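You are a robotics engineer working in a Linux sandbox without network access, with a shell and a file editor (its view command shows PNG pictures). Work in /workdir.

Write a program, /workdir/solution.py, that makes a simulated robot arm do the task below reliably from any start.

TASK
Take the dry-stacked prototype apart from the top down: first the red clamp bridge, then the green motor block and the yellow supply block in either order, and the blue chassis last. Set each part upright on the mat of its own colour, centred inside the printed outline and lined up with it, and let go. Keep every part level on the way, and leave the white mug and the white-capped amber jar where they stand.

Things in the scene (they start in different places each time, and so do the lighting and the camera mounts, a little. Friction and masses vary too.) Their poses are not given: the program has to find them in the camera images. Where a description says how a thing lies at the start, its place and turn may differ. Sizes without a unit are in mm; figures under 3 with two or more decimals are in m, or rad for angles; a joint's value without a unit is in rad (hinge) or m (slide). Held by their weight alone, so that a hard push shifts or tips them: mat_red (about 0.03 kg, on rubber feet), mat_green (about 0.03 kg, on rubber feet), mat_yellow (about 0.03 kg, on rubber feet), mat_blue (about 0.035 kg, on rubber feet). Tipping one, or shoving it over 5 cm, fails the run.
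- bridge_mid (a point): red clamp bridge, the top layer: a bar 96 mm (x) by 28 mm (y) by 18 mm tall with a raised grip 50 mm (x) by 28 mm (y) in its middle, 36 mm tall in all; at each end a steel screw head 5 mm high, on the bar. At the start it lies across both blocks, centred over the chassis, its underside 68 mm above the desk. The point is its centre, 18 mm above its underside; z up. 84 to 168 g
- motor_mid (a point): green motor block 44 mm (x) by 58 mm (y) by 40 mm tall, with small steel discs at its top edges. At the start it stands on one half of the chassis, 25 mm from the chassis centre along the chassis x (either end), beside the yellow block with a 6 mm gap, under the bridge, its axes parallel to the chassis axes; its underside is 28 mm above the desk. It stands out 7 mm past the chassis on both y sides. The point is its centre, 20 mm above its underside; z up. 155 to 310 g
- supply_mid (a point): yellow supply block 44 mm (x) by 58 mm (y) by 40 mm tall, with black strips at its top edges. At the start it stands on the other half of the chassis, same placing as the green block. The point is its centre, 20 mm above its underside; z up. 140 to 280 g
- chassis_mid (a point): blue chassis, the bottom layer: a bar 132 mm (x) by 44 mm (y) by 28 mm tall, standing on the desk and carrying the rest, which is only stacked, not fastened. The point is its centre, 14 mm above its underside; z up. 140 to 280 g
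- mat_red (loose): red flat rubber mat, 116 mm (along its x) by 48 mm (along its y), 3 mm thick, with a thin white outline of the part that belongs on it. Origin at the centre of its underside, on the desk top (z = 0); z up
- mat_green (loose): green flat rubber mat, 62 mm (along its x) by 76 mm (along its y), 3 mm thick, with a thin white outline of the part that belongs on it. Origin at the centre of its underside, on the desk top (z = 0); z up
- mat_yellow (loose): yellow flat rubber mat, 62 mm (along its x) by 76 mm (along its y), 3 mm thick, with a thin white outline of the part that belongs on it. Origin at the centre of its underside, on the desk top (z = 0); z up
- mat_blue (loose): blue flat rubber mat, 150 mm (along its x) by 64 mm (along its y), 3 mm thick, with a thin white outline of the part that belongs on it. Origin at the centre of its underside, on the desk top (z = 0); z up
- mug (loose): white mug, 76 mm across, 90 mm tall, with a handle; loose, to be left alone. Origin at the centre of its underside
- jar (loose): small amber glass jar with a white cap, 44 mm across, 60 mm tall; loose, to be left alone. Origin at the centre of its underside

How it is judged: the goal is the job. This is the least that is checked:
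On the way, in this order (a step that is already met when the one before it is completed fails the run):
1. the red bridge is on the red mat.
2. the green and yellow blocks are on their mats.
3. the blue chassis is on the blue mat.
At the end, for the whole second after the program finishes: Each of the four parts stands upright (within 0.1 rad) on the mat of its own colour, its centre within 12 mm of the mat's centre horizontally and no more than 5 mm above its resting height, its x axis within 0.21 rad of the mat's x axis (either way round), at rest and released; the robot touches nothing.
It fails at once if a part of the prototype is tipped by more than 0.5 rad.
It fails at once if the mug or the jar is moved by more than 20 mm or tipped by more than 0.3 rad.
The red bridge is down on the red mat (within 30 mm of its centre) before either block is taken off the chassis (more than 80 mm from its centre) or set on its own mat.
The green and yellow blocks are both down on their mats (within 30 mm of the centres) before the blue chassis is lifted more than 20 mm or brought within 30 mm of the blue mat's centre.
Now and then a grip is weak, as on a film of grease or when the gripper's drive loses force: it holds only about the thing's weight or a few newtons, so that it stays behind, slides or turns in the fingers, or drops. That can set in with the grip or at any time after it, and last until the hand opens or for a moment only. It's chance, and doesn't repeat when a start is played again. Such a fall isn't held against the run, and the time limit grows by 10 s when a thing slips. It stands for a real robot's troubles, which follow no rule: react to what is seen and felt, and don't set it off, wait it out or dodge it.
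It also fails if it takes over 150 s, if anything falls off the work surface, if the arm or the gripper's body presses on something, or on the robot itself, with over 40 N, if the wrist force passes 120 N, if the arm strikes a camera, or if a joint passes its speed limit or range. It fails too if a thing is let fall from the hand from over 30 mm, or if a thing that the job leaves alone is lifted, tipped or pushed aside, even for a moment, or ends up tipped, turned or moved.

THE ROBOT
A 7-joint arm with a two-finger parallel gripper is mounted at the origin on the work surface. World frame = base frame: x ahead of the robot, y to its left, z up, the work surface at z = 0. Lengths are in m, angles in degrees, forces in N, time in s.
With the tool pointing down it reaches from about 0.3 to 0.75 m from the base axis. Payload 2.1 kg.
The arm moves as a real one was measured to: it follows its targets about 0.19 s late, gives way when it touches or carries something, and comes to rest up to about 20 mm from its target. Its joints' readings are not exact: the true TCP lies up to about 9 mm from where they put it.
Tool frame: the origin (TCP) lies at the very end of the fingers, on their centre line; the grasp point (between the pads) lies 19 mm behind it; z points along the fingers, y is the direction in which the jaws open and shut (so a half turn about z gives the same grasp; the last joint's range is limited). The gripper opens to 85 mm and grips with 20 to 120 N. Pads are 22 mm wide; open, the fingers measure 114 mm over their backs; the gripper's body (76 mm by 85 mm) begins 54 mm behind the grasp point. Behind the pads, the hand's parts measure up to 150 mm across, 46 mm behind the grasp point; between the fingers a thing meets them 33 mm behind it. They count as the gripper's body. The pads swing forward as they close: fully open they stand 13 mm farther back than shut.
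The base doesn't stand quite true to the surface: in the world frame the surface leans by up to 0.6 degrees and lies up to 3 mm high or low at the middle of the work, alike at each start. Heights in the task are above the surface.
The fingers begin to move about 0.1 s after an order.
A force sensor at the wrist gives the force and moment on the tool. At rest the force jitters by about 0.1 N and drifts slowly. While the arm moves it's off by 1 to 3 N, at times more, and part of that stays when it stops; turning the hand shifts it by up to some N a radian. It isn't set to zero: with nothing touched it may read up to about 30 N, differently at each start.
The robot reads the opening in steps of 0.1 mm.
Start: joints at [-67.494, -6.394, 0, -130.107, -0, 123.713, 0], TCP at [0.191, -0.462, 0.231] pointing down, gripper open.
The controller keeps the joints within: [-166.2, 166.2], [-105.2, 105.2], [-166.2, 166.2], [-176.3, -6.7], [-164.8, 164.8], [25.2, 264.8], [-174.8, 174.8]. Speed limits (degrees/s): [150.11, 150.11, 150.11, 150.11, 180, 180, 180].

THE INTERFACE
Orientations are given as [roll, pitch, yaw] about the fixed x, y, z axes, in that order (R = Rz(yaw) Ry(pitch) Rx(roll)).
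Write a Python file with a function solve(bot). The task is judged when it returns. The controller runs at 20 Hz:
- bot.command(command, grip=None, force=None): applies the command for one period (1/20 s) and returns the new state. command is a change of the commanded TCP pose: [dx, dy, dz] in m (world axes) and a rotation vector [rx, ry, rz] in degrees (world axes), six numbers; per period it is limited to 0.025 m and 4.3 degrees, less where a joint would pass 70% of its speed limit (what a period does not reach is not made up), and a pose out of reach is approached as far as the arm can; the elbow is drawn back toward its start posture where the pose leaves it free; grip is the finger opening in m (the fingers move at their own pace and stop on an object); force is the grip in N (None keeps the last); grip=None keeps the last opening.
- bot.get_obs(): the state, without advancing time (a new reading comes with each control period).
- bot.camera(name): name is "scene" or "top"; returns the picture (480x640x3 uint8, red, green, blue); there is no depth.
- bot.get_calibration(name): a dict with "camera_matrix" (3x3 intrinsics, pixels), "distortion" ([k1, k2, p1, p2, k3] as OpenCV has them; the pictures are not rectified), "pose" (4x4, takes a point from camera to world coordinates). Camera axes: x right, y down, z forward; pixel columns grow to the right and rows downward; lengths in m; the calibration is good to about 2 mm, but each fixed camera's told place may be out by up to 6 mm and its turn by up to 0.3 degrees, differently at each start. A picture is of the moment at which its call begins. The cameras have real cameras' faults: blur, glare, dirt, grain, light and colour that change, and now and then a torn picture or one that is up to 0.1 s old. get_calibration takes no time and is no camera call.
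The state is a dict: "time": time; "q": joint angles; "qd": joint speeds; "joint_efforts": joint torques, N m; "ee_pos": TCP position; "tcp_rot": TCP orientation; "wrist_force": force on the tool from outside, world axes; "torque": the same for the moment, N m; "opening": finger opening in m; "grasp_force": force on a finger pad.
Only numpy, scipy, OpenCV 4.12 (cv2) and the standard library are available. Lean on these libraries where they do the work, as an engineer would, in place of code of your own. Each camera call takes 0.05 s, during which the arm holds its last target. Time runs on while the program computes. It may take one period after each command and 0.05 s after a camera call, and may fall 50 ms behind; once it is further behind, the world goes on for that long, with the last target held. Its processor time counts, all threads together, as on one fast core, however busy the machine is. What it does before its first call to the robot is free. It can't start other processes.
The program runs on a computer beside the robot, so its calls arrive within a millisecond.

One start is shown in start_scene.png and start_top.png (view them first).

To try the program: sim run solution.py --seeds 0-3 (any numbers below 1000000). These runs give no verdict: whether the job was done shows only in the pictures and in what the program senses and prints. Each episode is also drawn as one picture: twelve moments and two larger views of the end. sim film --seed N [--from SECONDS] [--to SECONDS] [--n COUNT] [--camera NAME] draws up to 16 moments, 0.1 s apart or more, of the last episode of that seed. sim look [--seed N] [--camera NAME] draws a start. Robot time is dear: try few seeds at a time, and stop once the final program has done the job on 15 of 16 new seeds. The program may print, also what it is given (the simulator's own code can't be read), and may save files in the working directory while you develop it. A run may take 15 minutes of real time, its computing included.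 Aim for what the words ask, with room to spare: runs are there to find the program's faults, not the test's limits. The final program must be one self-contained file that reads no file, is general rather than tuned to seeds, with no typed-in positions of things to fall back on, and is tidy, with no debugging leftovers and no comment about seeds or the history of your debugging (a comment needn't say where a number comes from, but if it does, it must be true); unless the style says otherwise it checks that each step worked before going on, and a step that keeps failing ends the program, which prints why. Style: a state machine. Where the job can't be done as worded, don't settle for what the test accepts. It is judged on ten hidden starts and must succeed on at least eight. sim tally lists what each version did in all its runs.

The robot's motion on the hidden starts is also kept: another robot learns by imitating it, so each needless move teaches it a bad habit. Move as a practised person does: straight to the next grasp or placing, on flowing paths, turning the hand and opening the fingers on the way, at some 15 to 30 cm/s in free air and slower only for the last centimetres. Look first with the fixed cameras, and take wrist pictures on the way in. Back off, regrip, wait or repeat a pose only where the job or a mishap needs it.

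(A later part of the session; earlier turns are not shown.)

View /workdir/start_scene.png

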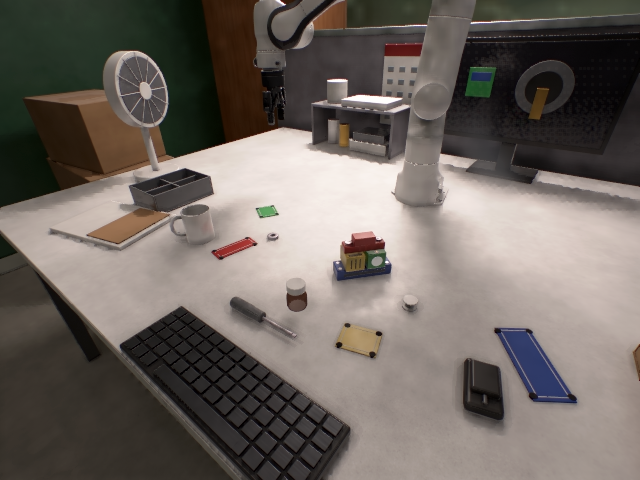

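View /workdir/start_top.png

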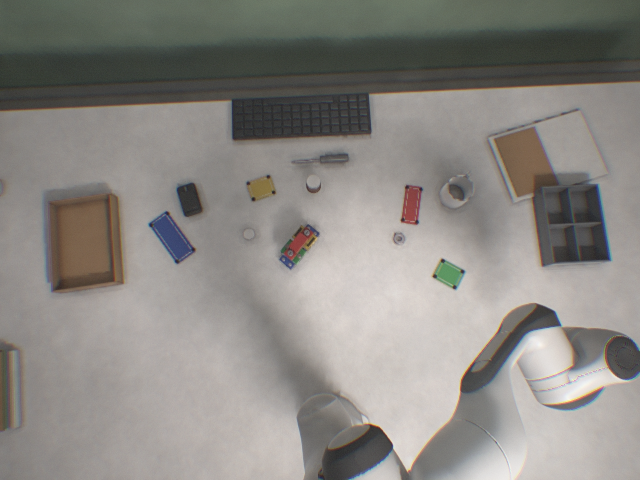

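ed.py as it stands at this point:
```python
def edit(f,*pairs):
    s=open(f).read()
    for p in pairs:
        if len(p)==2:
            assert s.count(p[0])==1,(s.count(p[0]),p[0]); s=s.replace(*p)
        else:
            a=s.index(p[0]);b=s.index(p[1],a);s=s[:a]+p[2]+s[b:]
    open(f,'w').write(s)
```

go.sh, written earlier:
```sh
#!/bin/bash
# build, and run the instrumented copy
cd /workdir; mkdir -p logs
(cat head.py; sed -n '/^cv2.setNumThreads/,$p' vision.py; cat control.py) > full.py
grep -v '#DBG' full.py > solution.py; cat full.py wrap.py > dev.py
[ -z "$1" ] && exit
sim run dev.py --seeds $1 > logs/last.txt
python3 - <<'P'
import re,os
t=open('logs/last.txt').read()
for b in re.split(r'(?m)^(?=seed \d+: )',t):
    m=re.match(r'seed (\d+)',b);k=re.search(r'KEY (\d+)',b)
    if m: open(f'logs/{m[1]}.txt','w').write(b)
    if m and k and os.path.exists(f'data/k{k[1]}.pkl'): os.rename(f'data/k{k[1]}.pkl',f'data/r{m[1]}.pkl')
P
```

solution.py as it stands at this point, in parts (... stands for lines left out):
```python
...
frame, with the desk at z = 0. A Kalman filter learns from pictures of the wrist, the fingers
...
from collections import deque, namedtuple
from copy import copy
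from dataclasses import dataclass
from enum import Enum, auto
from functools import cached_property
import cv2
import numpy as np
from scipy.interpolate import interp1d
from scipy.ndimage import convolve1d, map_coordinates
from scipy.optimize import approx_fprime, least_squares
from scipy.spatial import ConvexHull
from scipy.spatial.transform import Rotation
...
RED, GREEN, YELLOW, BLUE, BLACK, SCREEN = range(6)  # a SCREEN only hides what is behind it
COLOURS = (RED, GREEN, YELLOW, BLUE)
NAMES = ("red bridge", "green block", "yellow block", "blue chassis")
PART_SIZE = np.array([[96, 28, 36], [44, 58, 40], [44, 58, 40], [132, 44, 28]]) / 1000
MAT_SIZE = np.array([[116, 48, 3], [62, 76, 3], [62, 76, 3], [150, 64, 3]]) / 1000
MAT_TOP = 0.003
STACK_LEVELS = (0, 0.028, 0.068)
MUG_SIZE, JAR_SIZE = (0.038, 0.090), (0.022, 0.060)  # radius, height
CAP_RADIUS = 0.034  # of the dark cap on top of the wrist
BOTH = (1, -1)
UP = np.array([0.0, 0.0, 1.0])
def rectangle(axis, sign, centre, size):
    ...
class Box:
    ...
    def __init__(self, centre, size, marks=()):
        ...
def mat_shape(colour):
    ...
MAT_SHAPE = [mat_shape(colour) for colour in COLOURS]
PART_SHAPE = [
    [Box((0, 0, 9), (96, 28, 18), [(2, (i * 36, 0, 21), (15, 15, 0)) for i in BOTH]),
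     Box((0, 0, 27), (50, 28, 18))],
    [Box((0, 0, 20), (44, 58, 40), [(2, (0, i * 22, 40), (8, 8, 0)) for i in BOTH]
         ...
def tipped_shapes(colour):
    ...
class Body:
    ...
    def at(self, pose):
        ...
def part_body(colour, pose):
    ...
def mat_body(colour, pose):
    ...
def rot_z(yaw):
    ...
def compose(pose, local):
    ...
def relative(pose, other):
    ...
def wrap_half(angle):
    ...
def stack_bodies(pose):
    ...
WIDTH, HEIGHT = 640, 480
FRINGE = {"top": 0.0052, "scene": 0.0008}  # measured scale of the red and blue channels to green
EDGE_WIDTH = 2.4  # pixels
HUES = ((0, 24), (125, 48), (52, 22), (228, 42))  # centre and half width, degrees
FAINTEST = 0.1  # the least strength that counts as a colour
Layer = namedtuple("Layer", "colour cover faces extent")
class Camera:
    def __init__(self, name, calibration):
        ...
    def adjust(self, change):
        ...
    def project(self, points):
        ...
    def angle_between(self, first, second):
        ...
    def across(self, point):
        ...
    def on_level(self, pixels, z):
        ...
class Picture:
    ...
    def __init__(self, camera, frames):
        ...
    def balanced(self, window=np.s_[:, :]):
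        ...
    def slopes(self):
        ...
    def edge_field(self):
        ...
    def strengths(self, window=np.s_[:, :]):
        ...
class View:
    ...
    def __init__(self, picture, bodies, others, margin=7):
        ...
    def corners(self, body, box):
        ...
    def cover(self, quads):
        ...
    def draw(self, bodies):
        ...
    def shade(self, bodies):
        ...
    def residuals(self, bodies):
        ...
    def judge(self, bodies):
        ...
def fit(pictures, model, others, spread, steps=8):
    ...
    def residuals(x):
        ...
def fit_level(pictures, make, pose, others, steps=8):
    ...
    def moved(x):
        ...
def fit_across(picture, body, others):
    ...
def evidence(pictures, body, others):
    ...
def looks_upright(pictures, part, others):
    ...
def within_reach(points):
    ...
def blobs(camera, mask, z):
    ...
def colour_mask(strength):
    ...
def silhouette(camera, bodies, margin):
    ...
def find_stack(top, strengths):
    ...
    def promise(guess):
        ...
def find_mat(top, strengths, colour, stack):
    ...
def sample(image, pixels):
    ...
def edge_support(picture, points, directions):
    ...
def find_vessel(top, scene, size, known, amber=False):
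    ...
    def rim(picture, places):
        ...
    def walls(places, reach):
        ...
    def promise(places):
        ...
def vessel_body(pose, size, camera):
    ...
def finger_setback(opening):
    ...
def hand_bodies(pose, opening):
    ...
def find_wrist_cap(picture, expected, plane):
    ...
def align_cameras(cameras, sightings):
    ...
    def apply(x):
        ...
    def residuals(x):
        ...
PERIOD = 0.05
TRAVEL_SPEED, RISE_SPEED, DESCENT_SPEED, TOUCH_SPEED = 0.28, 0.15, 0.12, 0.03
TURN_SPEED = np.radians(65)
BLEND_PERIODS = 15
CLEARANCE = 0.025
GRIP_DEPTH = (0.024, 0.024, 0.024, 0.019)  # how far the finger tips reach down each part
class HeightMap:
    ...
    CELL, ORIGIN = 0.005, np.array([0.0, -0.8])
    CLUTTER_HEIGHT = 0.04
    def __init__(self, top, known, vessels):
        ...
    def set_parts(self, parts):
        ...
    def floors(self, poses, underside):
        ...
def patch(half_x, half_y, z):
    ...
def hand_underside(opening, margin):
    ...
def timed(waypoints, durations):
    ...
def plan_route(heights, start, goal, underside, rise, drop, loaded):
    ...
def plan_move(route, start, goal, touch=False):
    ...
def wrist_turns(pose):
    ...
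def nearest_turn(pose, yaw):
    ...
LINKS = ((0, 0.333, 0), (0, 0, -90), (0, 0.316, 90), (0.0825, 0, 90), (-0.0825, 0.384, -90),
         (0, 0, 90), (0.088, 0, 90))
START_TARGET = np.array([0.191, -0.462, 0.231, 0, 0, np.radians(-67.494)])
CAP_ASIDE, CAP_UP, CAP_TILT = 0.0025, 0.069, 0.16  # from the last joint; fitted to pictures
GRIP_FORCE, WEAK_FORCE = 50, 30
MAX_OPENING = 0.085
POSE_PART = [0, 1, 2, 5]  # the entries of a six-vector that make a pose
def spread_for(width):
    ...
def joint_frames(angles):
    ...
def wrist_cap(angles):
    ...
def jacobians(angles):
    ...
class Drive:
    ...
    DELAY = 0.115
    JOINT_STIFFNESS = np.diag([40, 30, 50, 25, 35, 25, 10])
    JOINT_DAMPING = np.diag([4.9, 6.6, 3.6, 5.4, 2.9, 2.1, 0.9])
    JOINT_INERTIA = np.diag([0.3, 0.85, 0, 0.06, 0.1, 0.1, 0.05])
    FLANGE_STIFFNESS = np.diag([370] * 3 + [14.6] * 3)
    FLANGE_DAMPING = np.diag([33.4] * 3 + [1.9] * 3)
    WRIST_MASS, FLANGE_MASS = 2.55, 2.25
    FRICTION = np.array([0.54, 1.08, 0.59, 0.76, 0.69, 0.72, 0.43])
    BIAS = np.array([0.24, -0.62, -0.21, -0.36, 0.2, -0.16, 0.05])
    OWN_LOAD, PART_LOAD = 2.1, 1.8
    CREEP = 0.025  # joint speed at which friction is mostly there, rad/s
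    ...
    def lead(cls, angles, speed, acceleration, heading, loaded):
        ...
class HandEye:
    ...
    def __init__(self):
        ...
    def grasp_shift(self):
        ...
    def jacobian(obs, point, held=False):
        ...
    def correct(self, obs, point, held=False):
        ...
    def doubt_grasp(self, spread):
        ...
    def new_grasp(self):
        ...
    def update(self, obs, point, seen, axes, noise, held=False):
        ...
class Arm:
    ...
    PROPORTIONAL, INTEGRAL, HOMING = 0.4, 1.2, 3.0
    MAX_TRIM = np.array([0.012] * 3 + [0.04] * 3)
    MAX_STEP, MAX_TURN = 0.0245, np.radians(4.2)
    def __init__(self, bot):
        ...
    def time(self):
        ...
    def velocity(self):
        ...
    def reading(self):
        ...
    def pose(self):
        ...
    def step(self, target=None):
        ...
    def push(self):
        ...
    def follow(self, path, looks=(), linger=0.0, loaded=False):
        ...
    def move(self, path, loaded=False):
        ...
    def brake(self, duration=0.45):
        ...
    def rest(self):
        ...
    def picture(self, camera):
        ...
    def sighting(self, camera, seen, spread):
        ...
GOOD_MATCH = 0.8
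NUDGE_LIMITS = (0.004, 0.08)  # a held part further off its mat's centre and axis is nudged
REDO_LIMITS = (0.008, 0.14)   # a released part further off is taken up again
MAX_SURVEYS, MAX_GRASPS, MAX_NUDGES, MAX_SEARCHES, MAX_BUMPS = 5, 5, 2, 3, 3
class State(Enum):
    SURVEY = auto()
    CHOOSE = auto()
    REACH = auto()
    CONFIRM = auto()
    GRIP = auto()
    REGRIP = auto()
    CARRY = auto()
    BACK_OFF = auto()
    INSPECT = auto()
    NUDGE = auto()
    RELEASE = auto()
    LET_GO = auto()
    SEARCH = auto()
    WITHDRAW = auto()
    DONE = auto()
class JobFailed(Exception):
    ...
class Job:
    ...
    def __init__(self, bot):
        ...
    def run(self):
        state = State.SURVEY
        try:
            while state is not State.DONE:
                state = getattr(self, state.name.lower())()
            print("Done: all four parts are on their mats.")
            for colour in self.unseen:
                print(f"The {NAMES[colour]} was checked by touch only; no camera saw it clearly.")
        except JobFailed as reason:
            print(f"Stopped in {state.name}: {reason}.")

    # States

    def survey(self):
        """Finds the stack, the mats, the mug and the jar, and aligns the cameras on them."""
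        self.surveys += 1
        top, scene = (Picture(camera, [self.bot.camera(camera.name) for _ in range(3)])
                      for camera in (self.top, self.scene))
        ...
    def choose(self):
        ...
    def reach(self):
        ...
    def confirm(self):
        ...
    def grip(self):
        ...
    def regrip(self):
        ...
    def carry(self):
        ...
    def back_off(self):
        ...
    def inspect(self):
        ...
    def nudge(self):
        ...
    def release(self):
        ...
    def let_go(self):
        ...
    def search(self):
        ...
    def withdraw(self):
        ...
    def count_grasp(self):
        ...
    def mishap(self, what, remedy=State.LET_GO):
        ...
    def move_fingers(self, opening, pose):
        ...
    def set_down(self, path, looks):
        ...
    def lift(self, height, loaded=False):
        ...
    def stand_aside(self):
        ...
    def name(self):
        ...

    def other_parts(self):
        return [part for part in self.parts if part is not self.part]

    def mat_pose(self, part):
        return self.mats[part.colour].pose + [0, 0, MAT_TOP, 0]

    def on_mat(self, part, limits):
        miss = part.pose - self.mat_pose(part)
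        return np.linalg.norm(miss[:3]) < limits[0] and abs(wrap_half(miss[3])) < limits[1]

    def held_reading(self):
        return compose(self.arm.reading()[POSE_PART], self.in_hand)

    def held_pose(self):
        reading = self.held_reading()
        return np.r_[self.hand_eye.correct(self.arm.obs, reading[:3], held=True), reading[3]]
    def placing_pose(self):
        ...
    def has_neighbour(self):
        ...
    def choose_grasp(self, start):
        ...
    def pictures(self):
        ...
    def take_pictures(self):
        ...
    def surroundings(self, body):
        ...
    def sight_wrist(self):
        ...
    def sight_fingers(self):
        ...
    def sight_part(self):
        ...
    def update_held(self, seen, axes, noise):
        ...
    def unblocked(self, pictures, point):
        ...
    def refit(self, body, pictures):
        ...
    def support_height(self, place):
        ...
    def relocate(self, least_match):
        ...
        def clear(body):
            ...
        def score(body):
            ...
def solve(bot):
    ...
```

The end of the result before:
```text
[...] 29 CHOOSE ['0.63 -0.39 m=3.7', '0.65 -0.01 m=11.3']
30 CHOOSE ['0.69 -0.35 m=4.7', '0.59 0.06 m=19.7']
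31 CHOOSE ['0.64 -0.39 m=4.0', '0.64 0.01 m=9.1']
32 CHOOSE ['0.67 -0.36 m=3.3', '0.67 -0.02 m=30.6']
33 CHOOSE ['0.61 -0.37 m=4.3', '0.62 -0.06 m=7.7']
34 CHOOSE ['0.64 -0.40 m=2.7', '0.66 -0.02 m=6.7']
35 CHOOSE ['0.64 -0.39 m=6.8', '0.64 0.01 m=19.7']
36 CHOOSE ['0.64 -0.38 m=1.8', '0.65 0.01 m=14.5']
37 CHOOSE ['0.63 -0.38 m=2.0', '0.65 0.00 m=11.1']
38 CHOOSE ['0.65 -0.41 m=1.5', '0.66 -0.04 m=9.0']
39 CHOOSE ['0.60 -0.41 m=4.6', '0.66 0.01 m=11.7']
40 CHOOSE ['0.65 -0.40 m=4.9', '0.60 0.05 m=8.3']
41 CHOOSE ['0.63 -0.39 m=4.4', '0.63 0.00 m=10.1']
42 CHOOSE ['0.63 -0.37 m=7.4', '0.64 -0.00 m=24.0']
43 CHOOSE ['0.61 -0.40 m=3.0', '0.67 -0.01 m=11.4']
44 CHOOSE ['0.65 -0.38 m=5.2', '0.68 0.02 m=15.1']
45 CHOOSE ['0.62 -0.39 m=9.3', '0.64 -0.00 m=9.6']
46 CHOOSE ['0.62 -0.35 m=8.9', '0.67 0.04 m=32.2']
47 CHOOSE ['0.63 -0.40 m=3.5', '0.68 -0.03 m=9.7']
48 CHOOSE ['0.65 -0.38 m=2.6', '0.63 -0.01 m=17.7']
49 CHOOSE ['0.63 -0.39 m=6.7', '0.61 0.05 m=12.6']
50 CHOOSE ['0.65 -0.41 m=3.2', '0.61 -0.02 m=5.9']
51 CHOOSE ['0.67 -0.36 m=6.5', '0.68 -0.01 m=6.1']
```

```bash
cd /workdir; python3 - <<'E'
from ed import edit
edit('control.py',('            print("Done: all',"    # States",'''        except JobFailed as reason:
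            print(f"Stopped in {state.name}: {reason}.")
            return
        print("Done: all four parts are on their mats.")
        for part in self.parts:
            distance, angle = self.miss(part)
            source = "by touch only" if part.colour in self.unseen else "as seen"
            print(f"{NAMES[part.colour]}: {1000 * distance:.1f} mm, {angle:.2f} rad off, {source}")

'''),
("    def on_mat","    def held_reading",'''    def miss(self, part):
        """The distance and the angle between a part and its place on the mat."""
        offset = part.pose - self.mat_pose(part)
        return np.linalg.norm(offset[:3]), abs(wrap_half(offset[3]))

    def on_mat(self, part, limits):
        return np.all(np.less(self.miss(part), limits))

'''))
E
./go.sh; grep -nE 'DBG|sys\.|seed|pickle' solution.py; awk 'length>100' solution.py; sim run solution.py --seeds 200-207 | tee logs/f1.txt | sed 's/(forces.*limit)//'
```

```text
seed 200: ran (30.52 s, 0.33 s of it while the program computed)
  peaks : {'wrist_N': 10.38, 'joint_speed': 0.37}
  printed:
    Done: all four parts are on their mats.
    red bridge: 3.5 mm, 0.01 rad off, as seen
    green block: 0.9 mm, 0.01 rad off, as seen
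    yellow block: 0.5 mm, 0.00 rad off, as seen
    blue chassis: 1.7 mm, 0.02 rad off, as seen
seed 201: ran (26.52 s, 0.33 s of it while the program computed)
  peaks : {'wrist_N': 9.28, 'joint_speed': 0.35}
  printed:
    Done: all four parts are on their mats.
    red bridge: 3.0 mm, 0.02 rad off, as seen
    green block: 0.8 mm, 0.01 rad off, as seen
    yellow block: 1.7 mm, 0.01 rad off, as seen
    blue chassis: 0.8 mm, 0.02 rad off, as seen
seed 202: ran (25.56 s, 0.36 s of it while the program computed)
  peaks : {'wrist_N': 10.21, 'joint_speed': 0.34}
  printed:
    Done: all four parts are on their mats.
    red bridge: 1.7 mm, 0.02 rad off, as seen
    green block: 3.4 mm, 0.00 rad off, as seen
    yellow block: 1.0 mm, 0.01 rad off, as seen
    blue chassis: 2.0 mm, 0.01 rad off, as seen
seed 203: ran (25.33 s, 0.38 s of it while the program computed)
  peaks : {'wrist_N': 11.18, 'joint_speed': 0.5}
  printed:
    Done: all four parts are on their mats.
    red bridge: 2.1 mm, 0.02 rad off, as seen
    green block: 3.3 mm, 0.00 rad off, as seen
    yellow block: 3.1 mm, 0.00 rad off, as seen
    blue chassis: 0.6 mm, 0.01 rad off, as seen
seed 204: ran (31.97 s, 0.28 s of it while the program computed)
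  peaks : {'wrist_N': 9.12, 'joint_speed': 0.36}
  printed:
    Done: all four parts are on their mats.
    red bridge: 4.1 mm, 0.03 rad off, as seen
    green block: 0.4 mm, 0.01 rad off, as seen
    yellow block: 0.5 mm, 0.00 rad off, as seen
    blue chassis: 0.5 mm, 0.00 rad off, as seen
seed 205: ran (33.09 s, 0.29 s of it while the program computed)
  peaks : {'wrist_N': 9.94, 'joint_speed': 0.47}
  printed:
    8.9 s, yellow block: the grip gave way.
    26.3 s, blue chassis: the grip gave way.
    Done: all four parts are on their mats.
    red bridge: 1.5 mm, 0.00 rad off, as seen
    green block: 1.7 mm, 0.01 rad off, as seen
    yellow block: 1.8 mm, 0.00 rad off, as seen
    blue chassis: 3.3 mm, 0.03 rad off, as seen
seed 206: ran (27.06 s, 0.26 s of it while the program computed)
  peaks : {'wrist_N': 8.45, 'joint_speed': 0.39}
  printed:
    Done: all four parts are on their mats.
    red bridge: 4.3 mm, 0.00 rad off, as seen
    green block: 1.5 mm, 0.03 rad off, as seen
    yellow block: 0.6 mm, 0.00 rad off, as seen
    blue chassis: 2.6 mm, 0.01 rad off, as seen
seed 207: ran (25.91 s, 0.31 s of it while the program computed)
  peaks : {'wrist_N': 8.86, 'joint_speed': 0.36}
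  printed:
    Done: all four parts are on their mats.
    red bridge: 2.7 mm, 0.01 rad off, as seen
    green block: 3.0 mm, 0.01 rad off, as seen
    yellow block: 1.3 mm, 0.00 rad off, as seen
    blue chassis: 1.3 mm, 0.01 rad off, as seen
seed 200 drawn, picture: /workdir/pics/film_78_200.png
seed 201 drawn, picture: /workdir/pics/film_78_201.png
seed 202 drawn, picture: /workdir/pics/film_78_202.png
seed 203 drawn, picture: /workdir/pics/film_78_203.png
seed 204 drawn, picture: /workdir/pics/film_78_204.png
seed 205 drawn, picture: /workdir/pics/film_78_205.png
seed 206 drawn, picture: /workdir/pics/film_78_206.png
seed 207 drawn, picture: /workdir/pics/film_78_207.png
8 run
```

```bash
cd /workdir; sim run solution.py --seeds 208-215 | tee logs/f2.txt | sed 's/(forces.*limit)//' | grep -v drawn; python3 - <<'E'
import cv2,glob,numpy as np
o=[]
for s in range(200,216):
    im=cv2.imread(sorted(glob.glob(f'pics/film_*_{s}.png'))[-1])
    a=cv2.resize(im[70:200,50:300],(460,240),interpolation=cv2.INTER_CUBIC);b=cv2.resize(im[815:1075,700:1200],(460,240),interpolation=cv2.INTER_AREA)
    cv2.putText(a,str(s),(2,230),0,.6,(0,0,255));o.append(np.hstack([a,b]))
for k in(0,1): cv2.imwrite(f'e{k}.png',np.vstack([np.hstack(o[i:i+2]) for i in range(8*k,8*k+8,2)]))
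E
sim tally
```

View /workdir/e0.png

View /workdir/e1.png

```text
seed 208: ran (29.59 s, 0.34 s of it while the program computed)
  peaks : {'wrist_N': 10.8, 'joint_speed': 0.35}
  printed:
    21.3 s, blue chassis: the grip gave way.
    Done: all four parts are on their mats.
    red bridge: 0.8 mm, 0.01 rad off, as seen
    green block: 2.5 mm, 0.01 rad off, as seen
    yellow block: 2.5 mm, 0.02 rad off, as seen
    blue chassis: 1.3 mm, 0.01 rad off, as seen
seed 209: ran (27.88 s, 0.33 s of it while the program computed)
  peaks : {'wrist_N': 10.93, 'joint_speed': 0.31}
  printed:
    Done: all four parts are on their mats.
    red bridge: 3.8 mm, 0.02 rad off, as seen
    green block: 2.6 mm, 0.00 rad off, as seen
    yellow block: 4.0 mm, 0.01 rad off, as seen
    blue chassis: 0.5 mm, 0.01 rad off, as seen
seed 210: ran (27.41 s, 0.41 s of it while the program computed)
  peaks : {'wrist_N': 8.47, 'joint_speed': 0.37}
  printed:
    Done: all four parts are on their mats.
    red bridge: 3.3 mm, 0.00 rad off, as seen
    green block: 2.4 mm, 0.02 rad off, as seen
    yellow block: 0.4 mm, 0.01 rad off, as seen
    blue chassis: 2.2 mm, 0.01 rad off, as seen
seed 211: ran (25.99 s, 0.34 s of it while the program computed)
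  peaks : {'wrist_N': 9.02, 'joint_speed': 0.31}
  printed:
    Done: all four parts are on their mats.
    red bridge: 1.5 mm, 0.03 rad off, as seen
    green block: 0.9 mm, 0.01 rad off, as seen
    yellow block: 1.3 mm, 0.01 rad off, as seen
    blue chassis: 2.2 mm, 0.02 rad off, as seen
seed 212: ran (28.52 s, 0.38 s of it while the program computed)
  peaks : {'wrist_N': 8.75, 'joint_speed': 0.47}
  printed:
    Done: all four parts are on their mats.
    red bridge: 0.9 mm, 0.01 rad off, as seen
    green block: 3.7 mm, 0.00 rad off, as seen
    yellow block: 0.7 mm, 0.00 rad off, as seen
    blue chassis: 1.9 mm, 0.01 rad off, as seen
seed 213: ran (29.28 s, 0.38 s of it while the program computed)
  peaks : {'wrist_N': 9.88, 'joint_speed': 0.49}
  printed:
    Done: all four parts are on their mats.
    red bridge: 0.8 mm, 0.02 rad off, as seen
    green block: 1.9 mm, 0.00 rad off, as seen
    yellow block: 0.5 mm, 0.06 rad off, as seen
    blue chassis: 2.7 mm, 0.01 rad off, as seen
seed 214: ran (28.39 s, 0.34 s of it while the program computed)
  peaks : {'wrist_N': 10.64, 'joint_speed': 0.55}
  printed:
    Done: all four parts are on their mats.
    red bridge: 2.3 mm, 0.00 rad off, as seen
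    green block: 0.8 mm, 0.01 rad off, as seen
    yellow block: 2.9 mm, 0.01 rad off, as seen
    blue chassis: 4.7 mm, 0.00 rad off, as seen
seed 215: ran (29.79 s, 0.39 s of it while the program computed)
  peaks : {'wrist_N': 9.6, 'joint_speed': 0.33}
  printed:
    Done: all four parts are on their mats.
    red bridge: 2.7 mm, 0.01 rad off, as seen
    green block: 2.2 mm, 0.00 rad off, as seen
    yellow block: 3.1 mm, 0.00 rad off, as seen
    blue chassis: 2.2 mm, 0.00 rad off, as seen
8 run
version 1, grab.py: 12 runs, on seeds 0-11; peak wrist force 0 N, highest fall 0 mm, largest shift of a thing to be left alone 0 mm
version 2, probe.py: 1 runs, on seeds 1; peak wrist force 1 N, highest fall 0 mm, largest shift of a thing to be left alone 0 mm
version 3, dev.py: 1 runs, on seeds 1; peak wrist force 21 N, highest fall 0 mm, largest shift of a thing to be left alone 0 mm
version 4, dev.py: 3 runs, on seeds 0-2; peak wrist force 25 N, highest fall 0 mm, largest shift of a thing to be left alone 0 mm
version 5, dev.py: 6 runs, on seeds 0-5; peak wrist force 13 N, highest fall 0 mm, largest shift of a thing to be left alone 0 mm
version 6, dev.py: 6 runs, on seeds 6-11; peak wrist force 11 N, highest fall 0 mm, largest shift of a thing to be left alone 0 mm
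version 7, dev.py: 4 runs, on seeds 12-15; peak wrist force 10 N, highest fall 0 mm, largest shift of a thing to be left alone 0 mm
version 8, dev.py: 2 runs, on seeds 16-17; peak wrist force 10 N, highest fall 40 mm, largest shift of a thing to be left alone 0 mm
version 9, dev.py: 3 runs, on seeds 17-19; peak wrist force 12 N, highest fall 52 mm, largest shift of a thing to be left alone 4 mm
version 10, grab.py: 30 runs, on seeds 100-129; peak wrist force 0 N, highest fall 0 mm, largest shift of a thing to be left alone 0 mm
version 11, dev.py: 2 runs, on seeds 20-21; peak wrist force 23 N, highest fall 48 mm, largest shift of a thing to be left alone 0 mm
version 12, solution.py as it stands: 16 runs, on seeds 200-215; peak wrist force 11 N, highest fall 0 mm, largest shift of a thing to be left alone 0 mm
```

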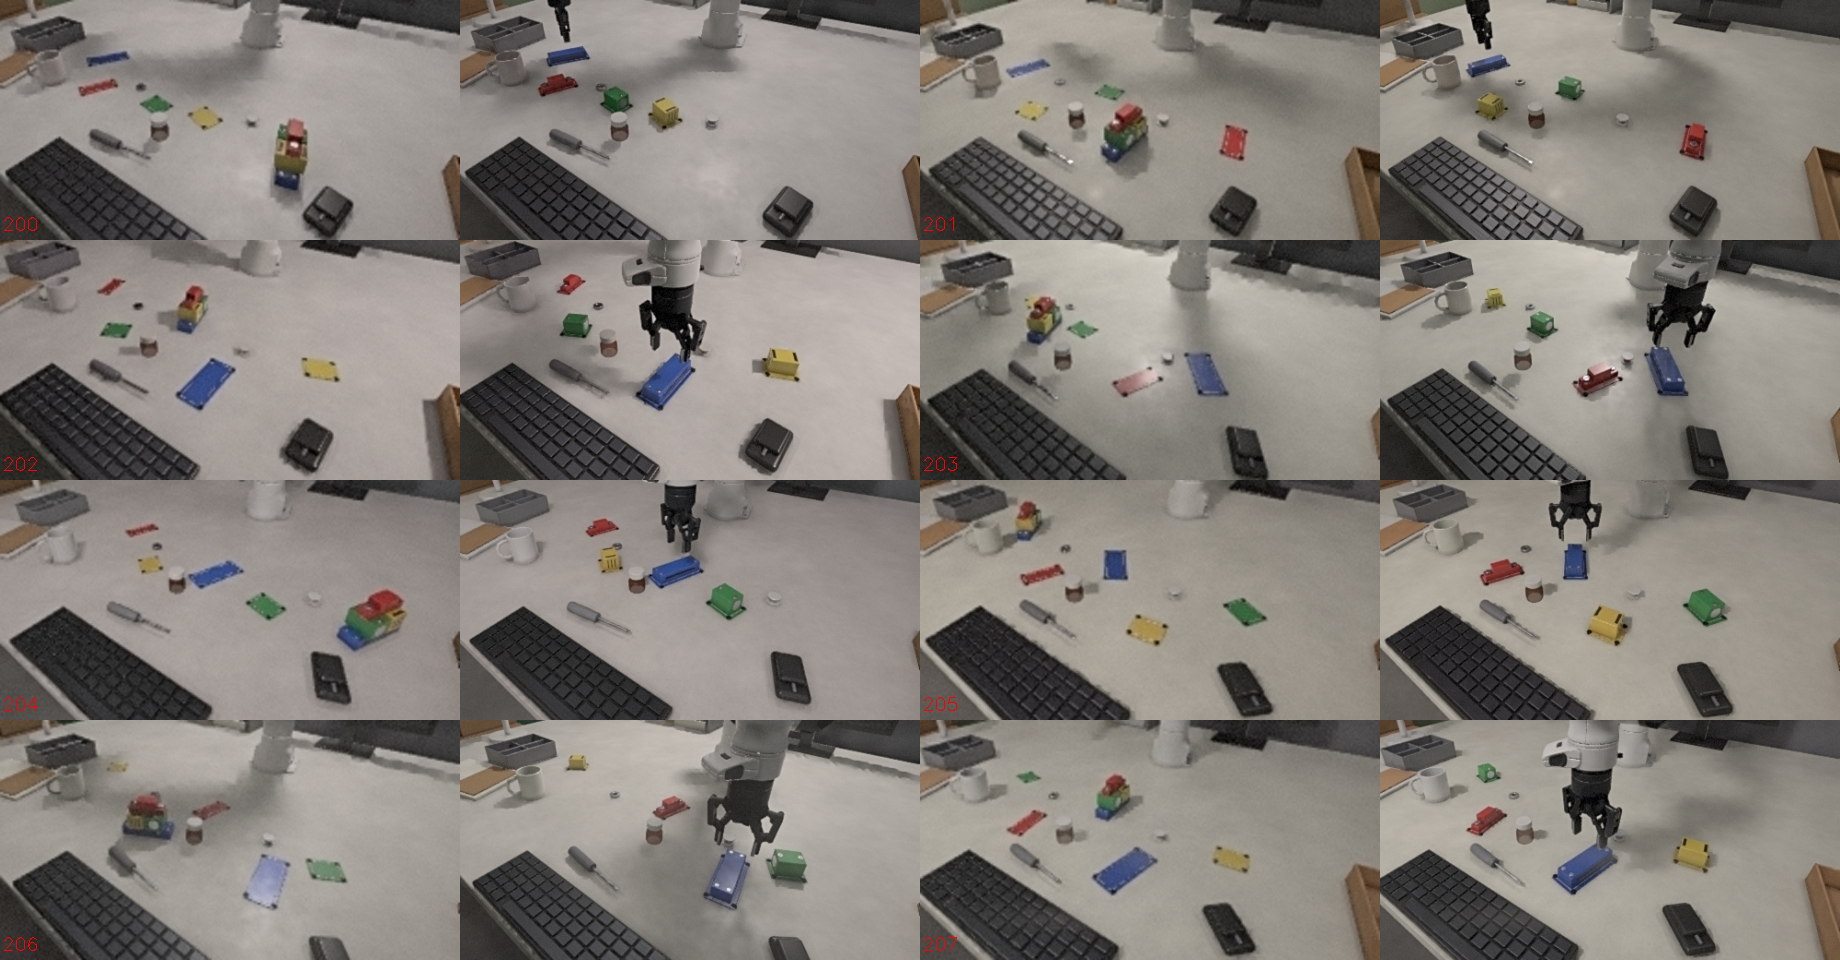

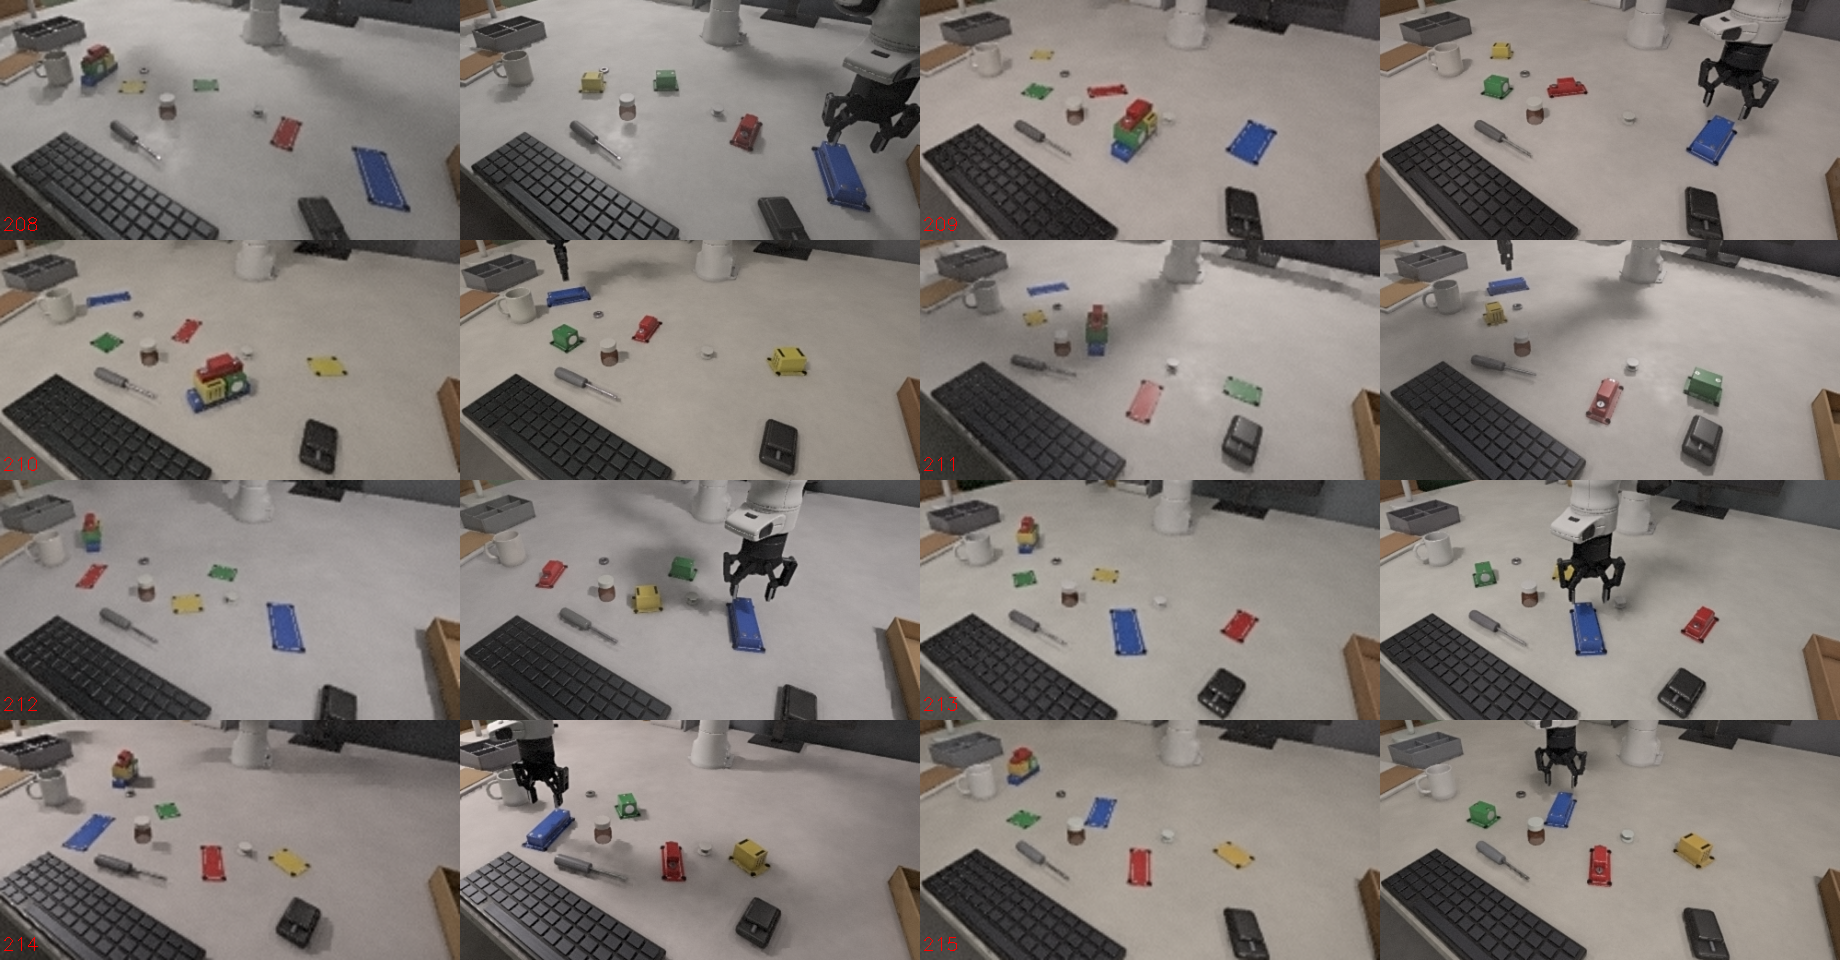

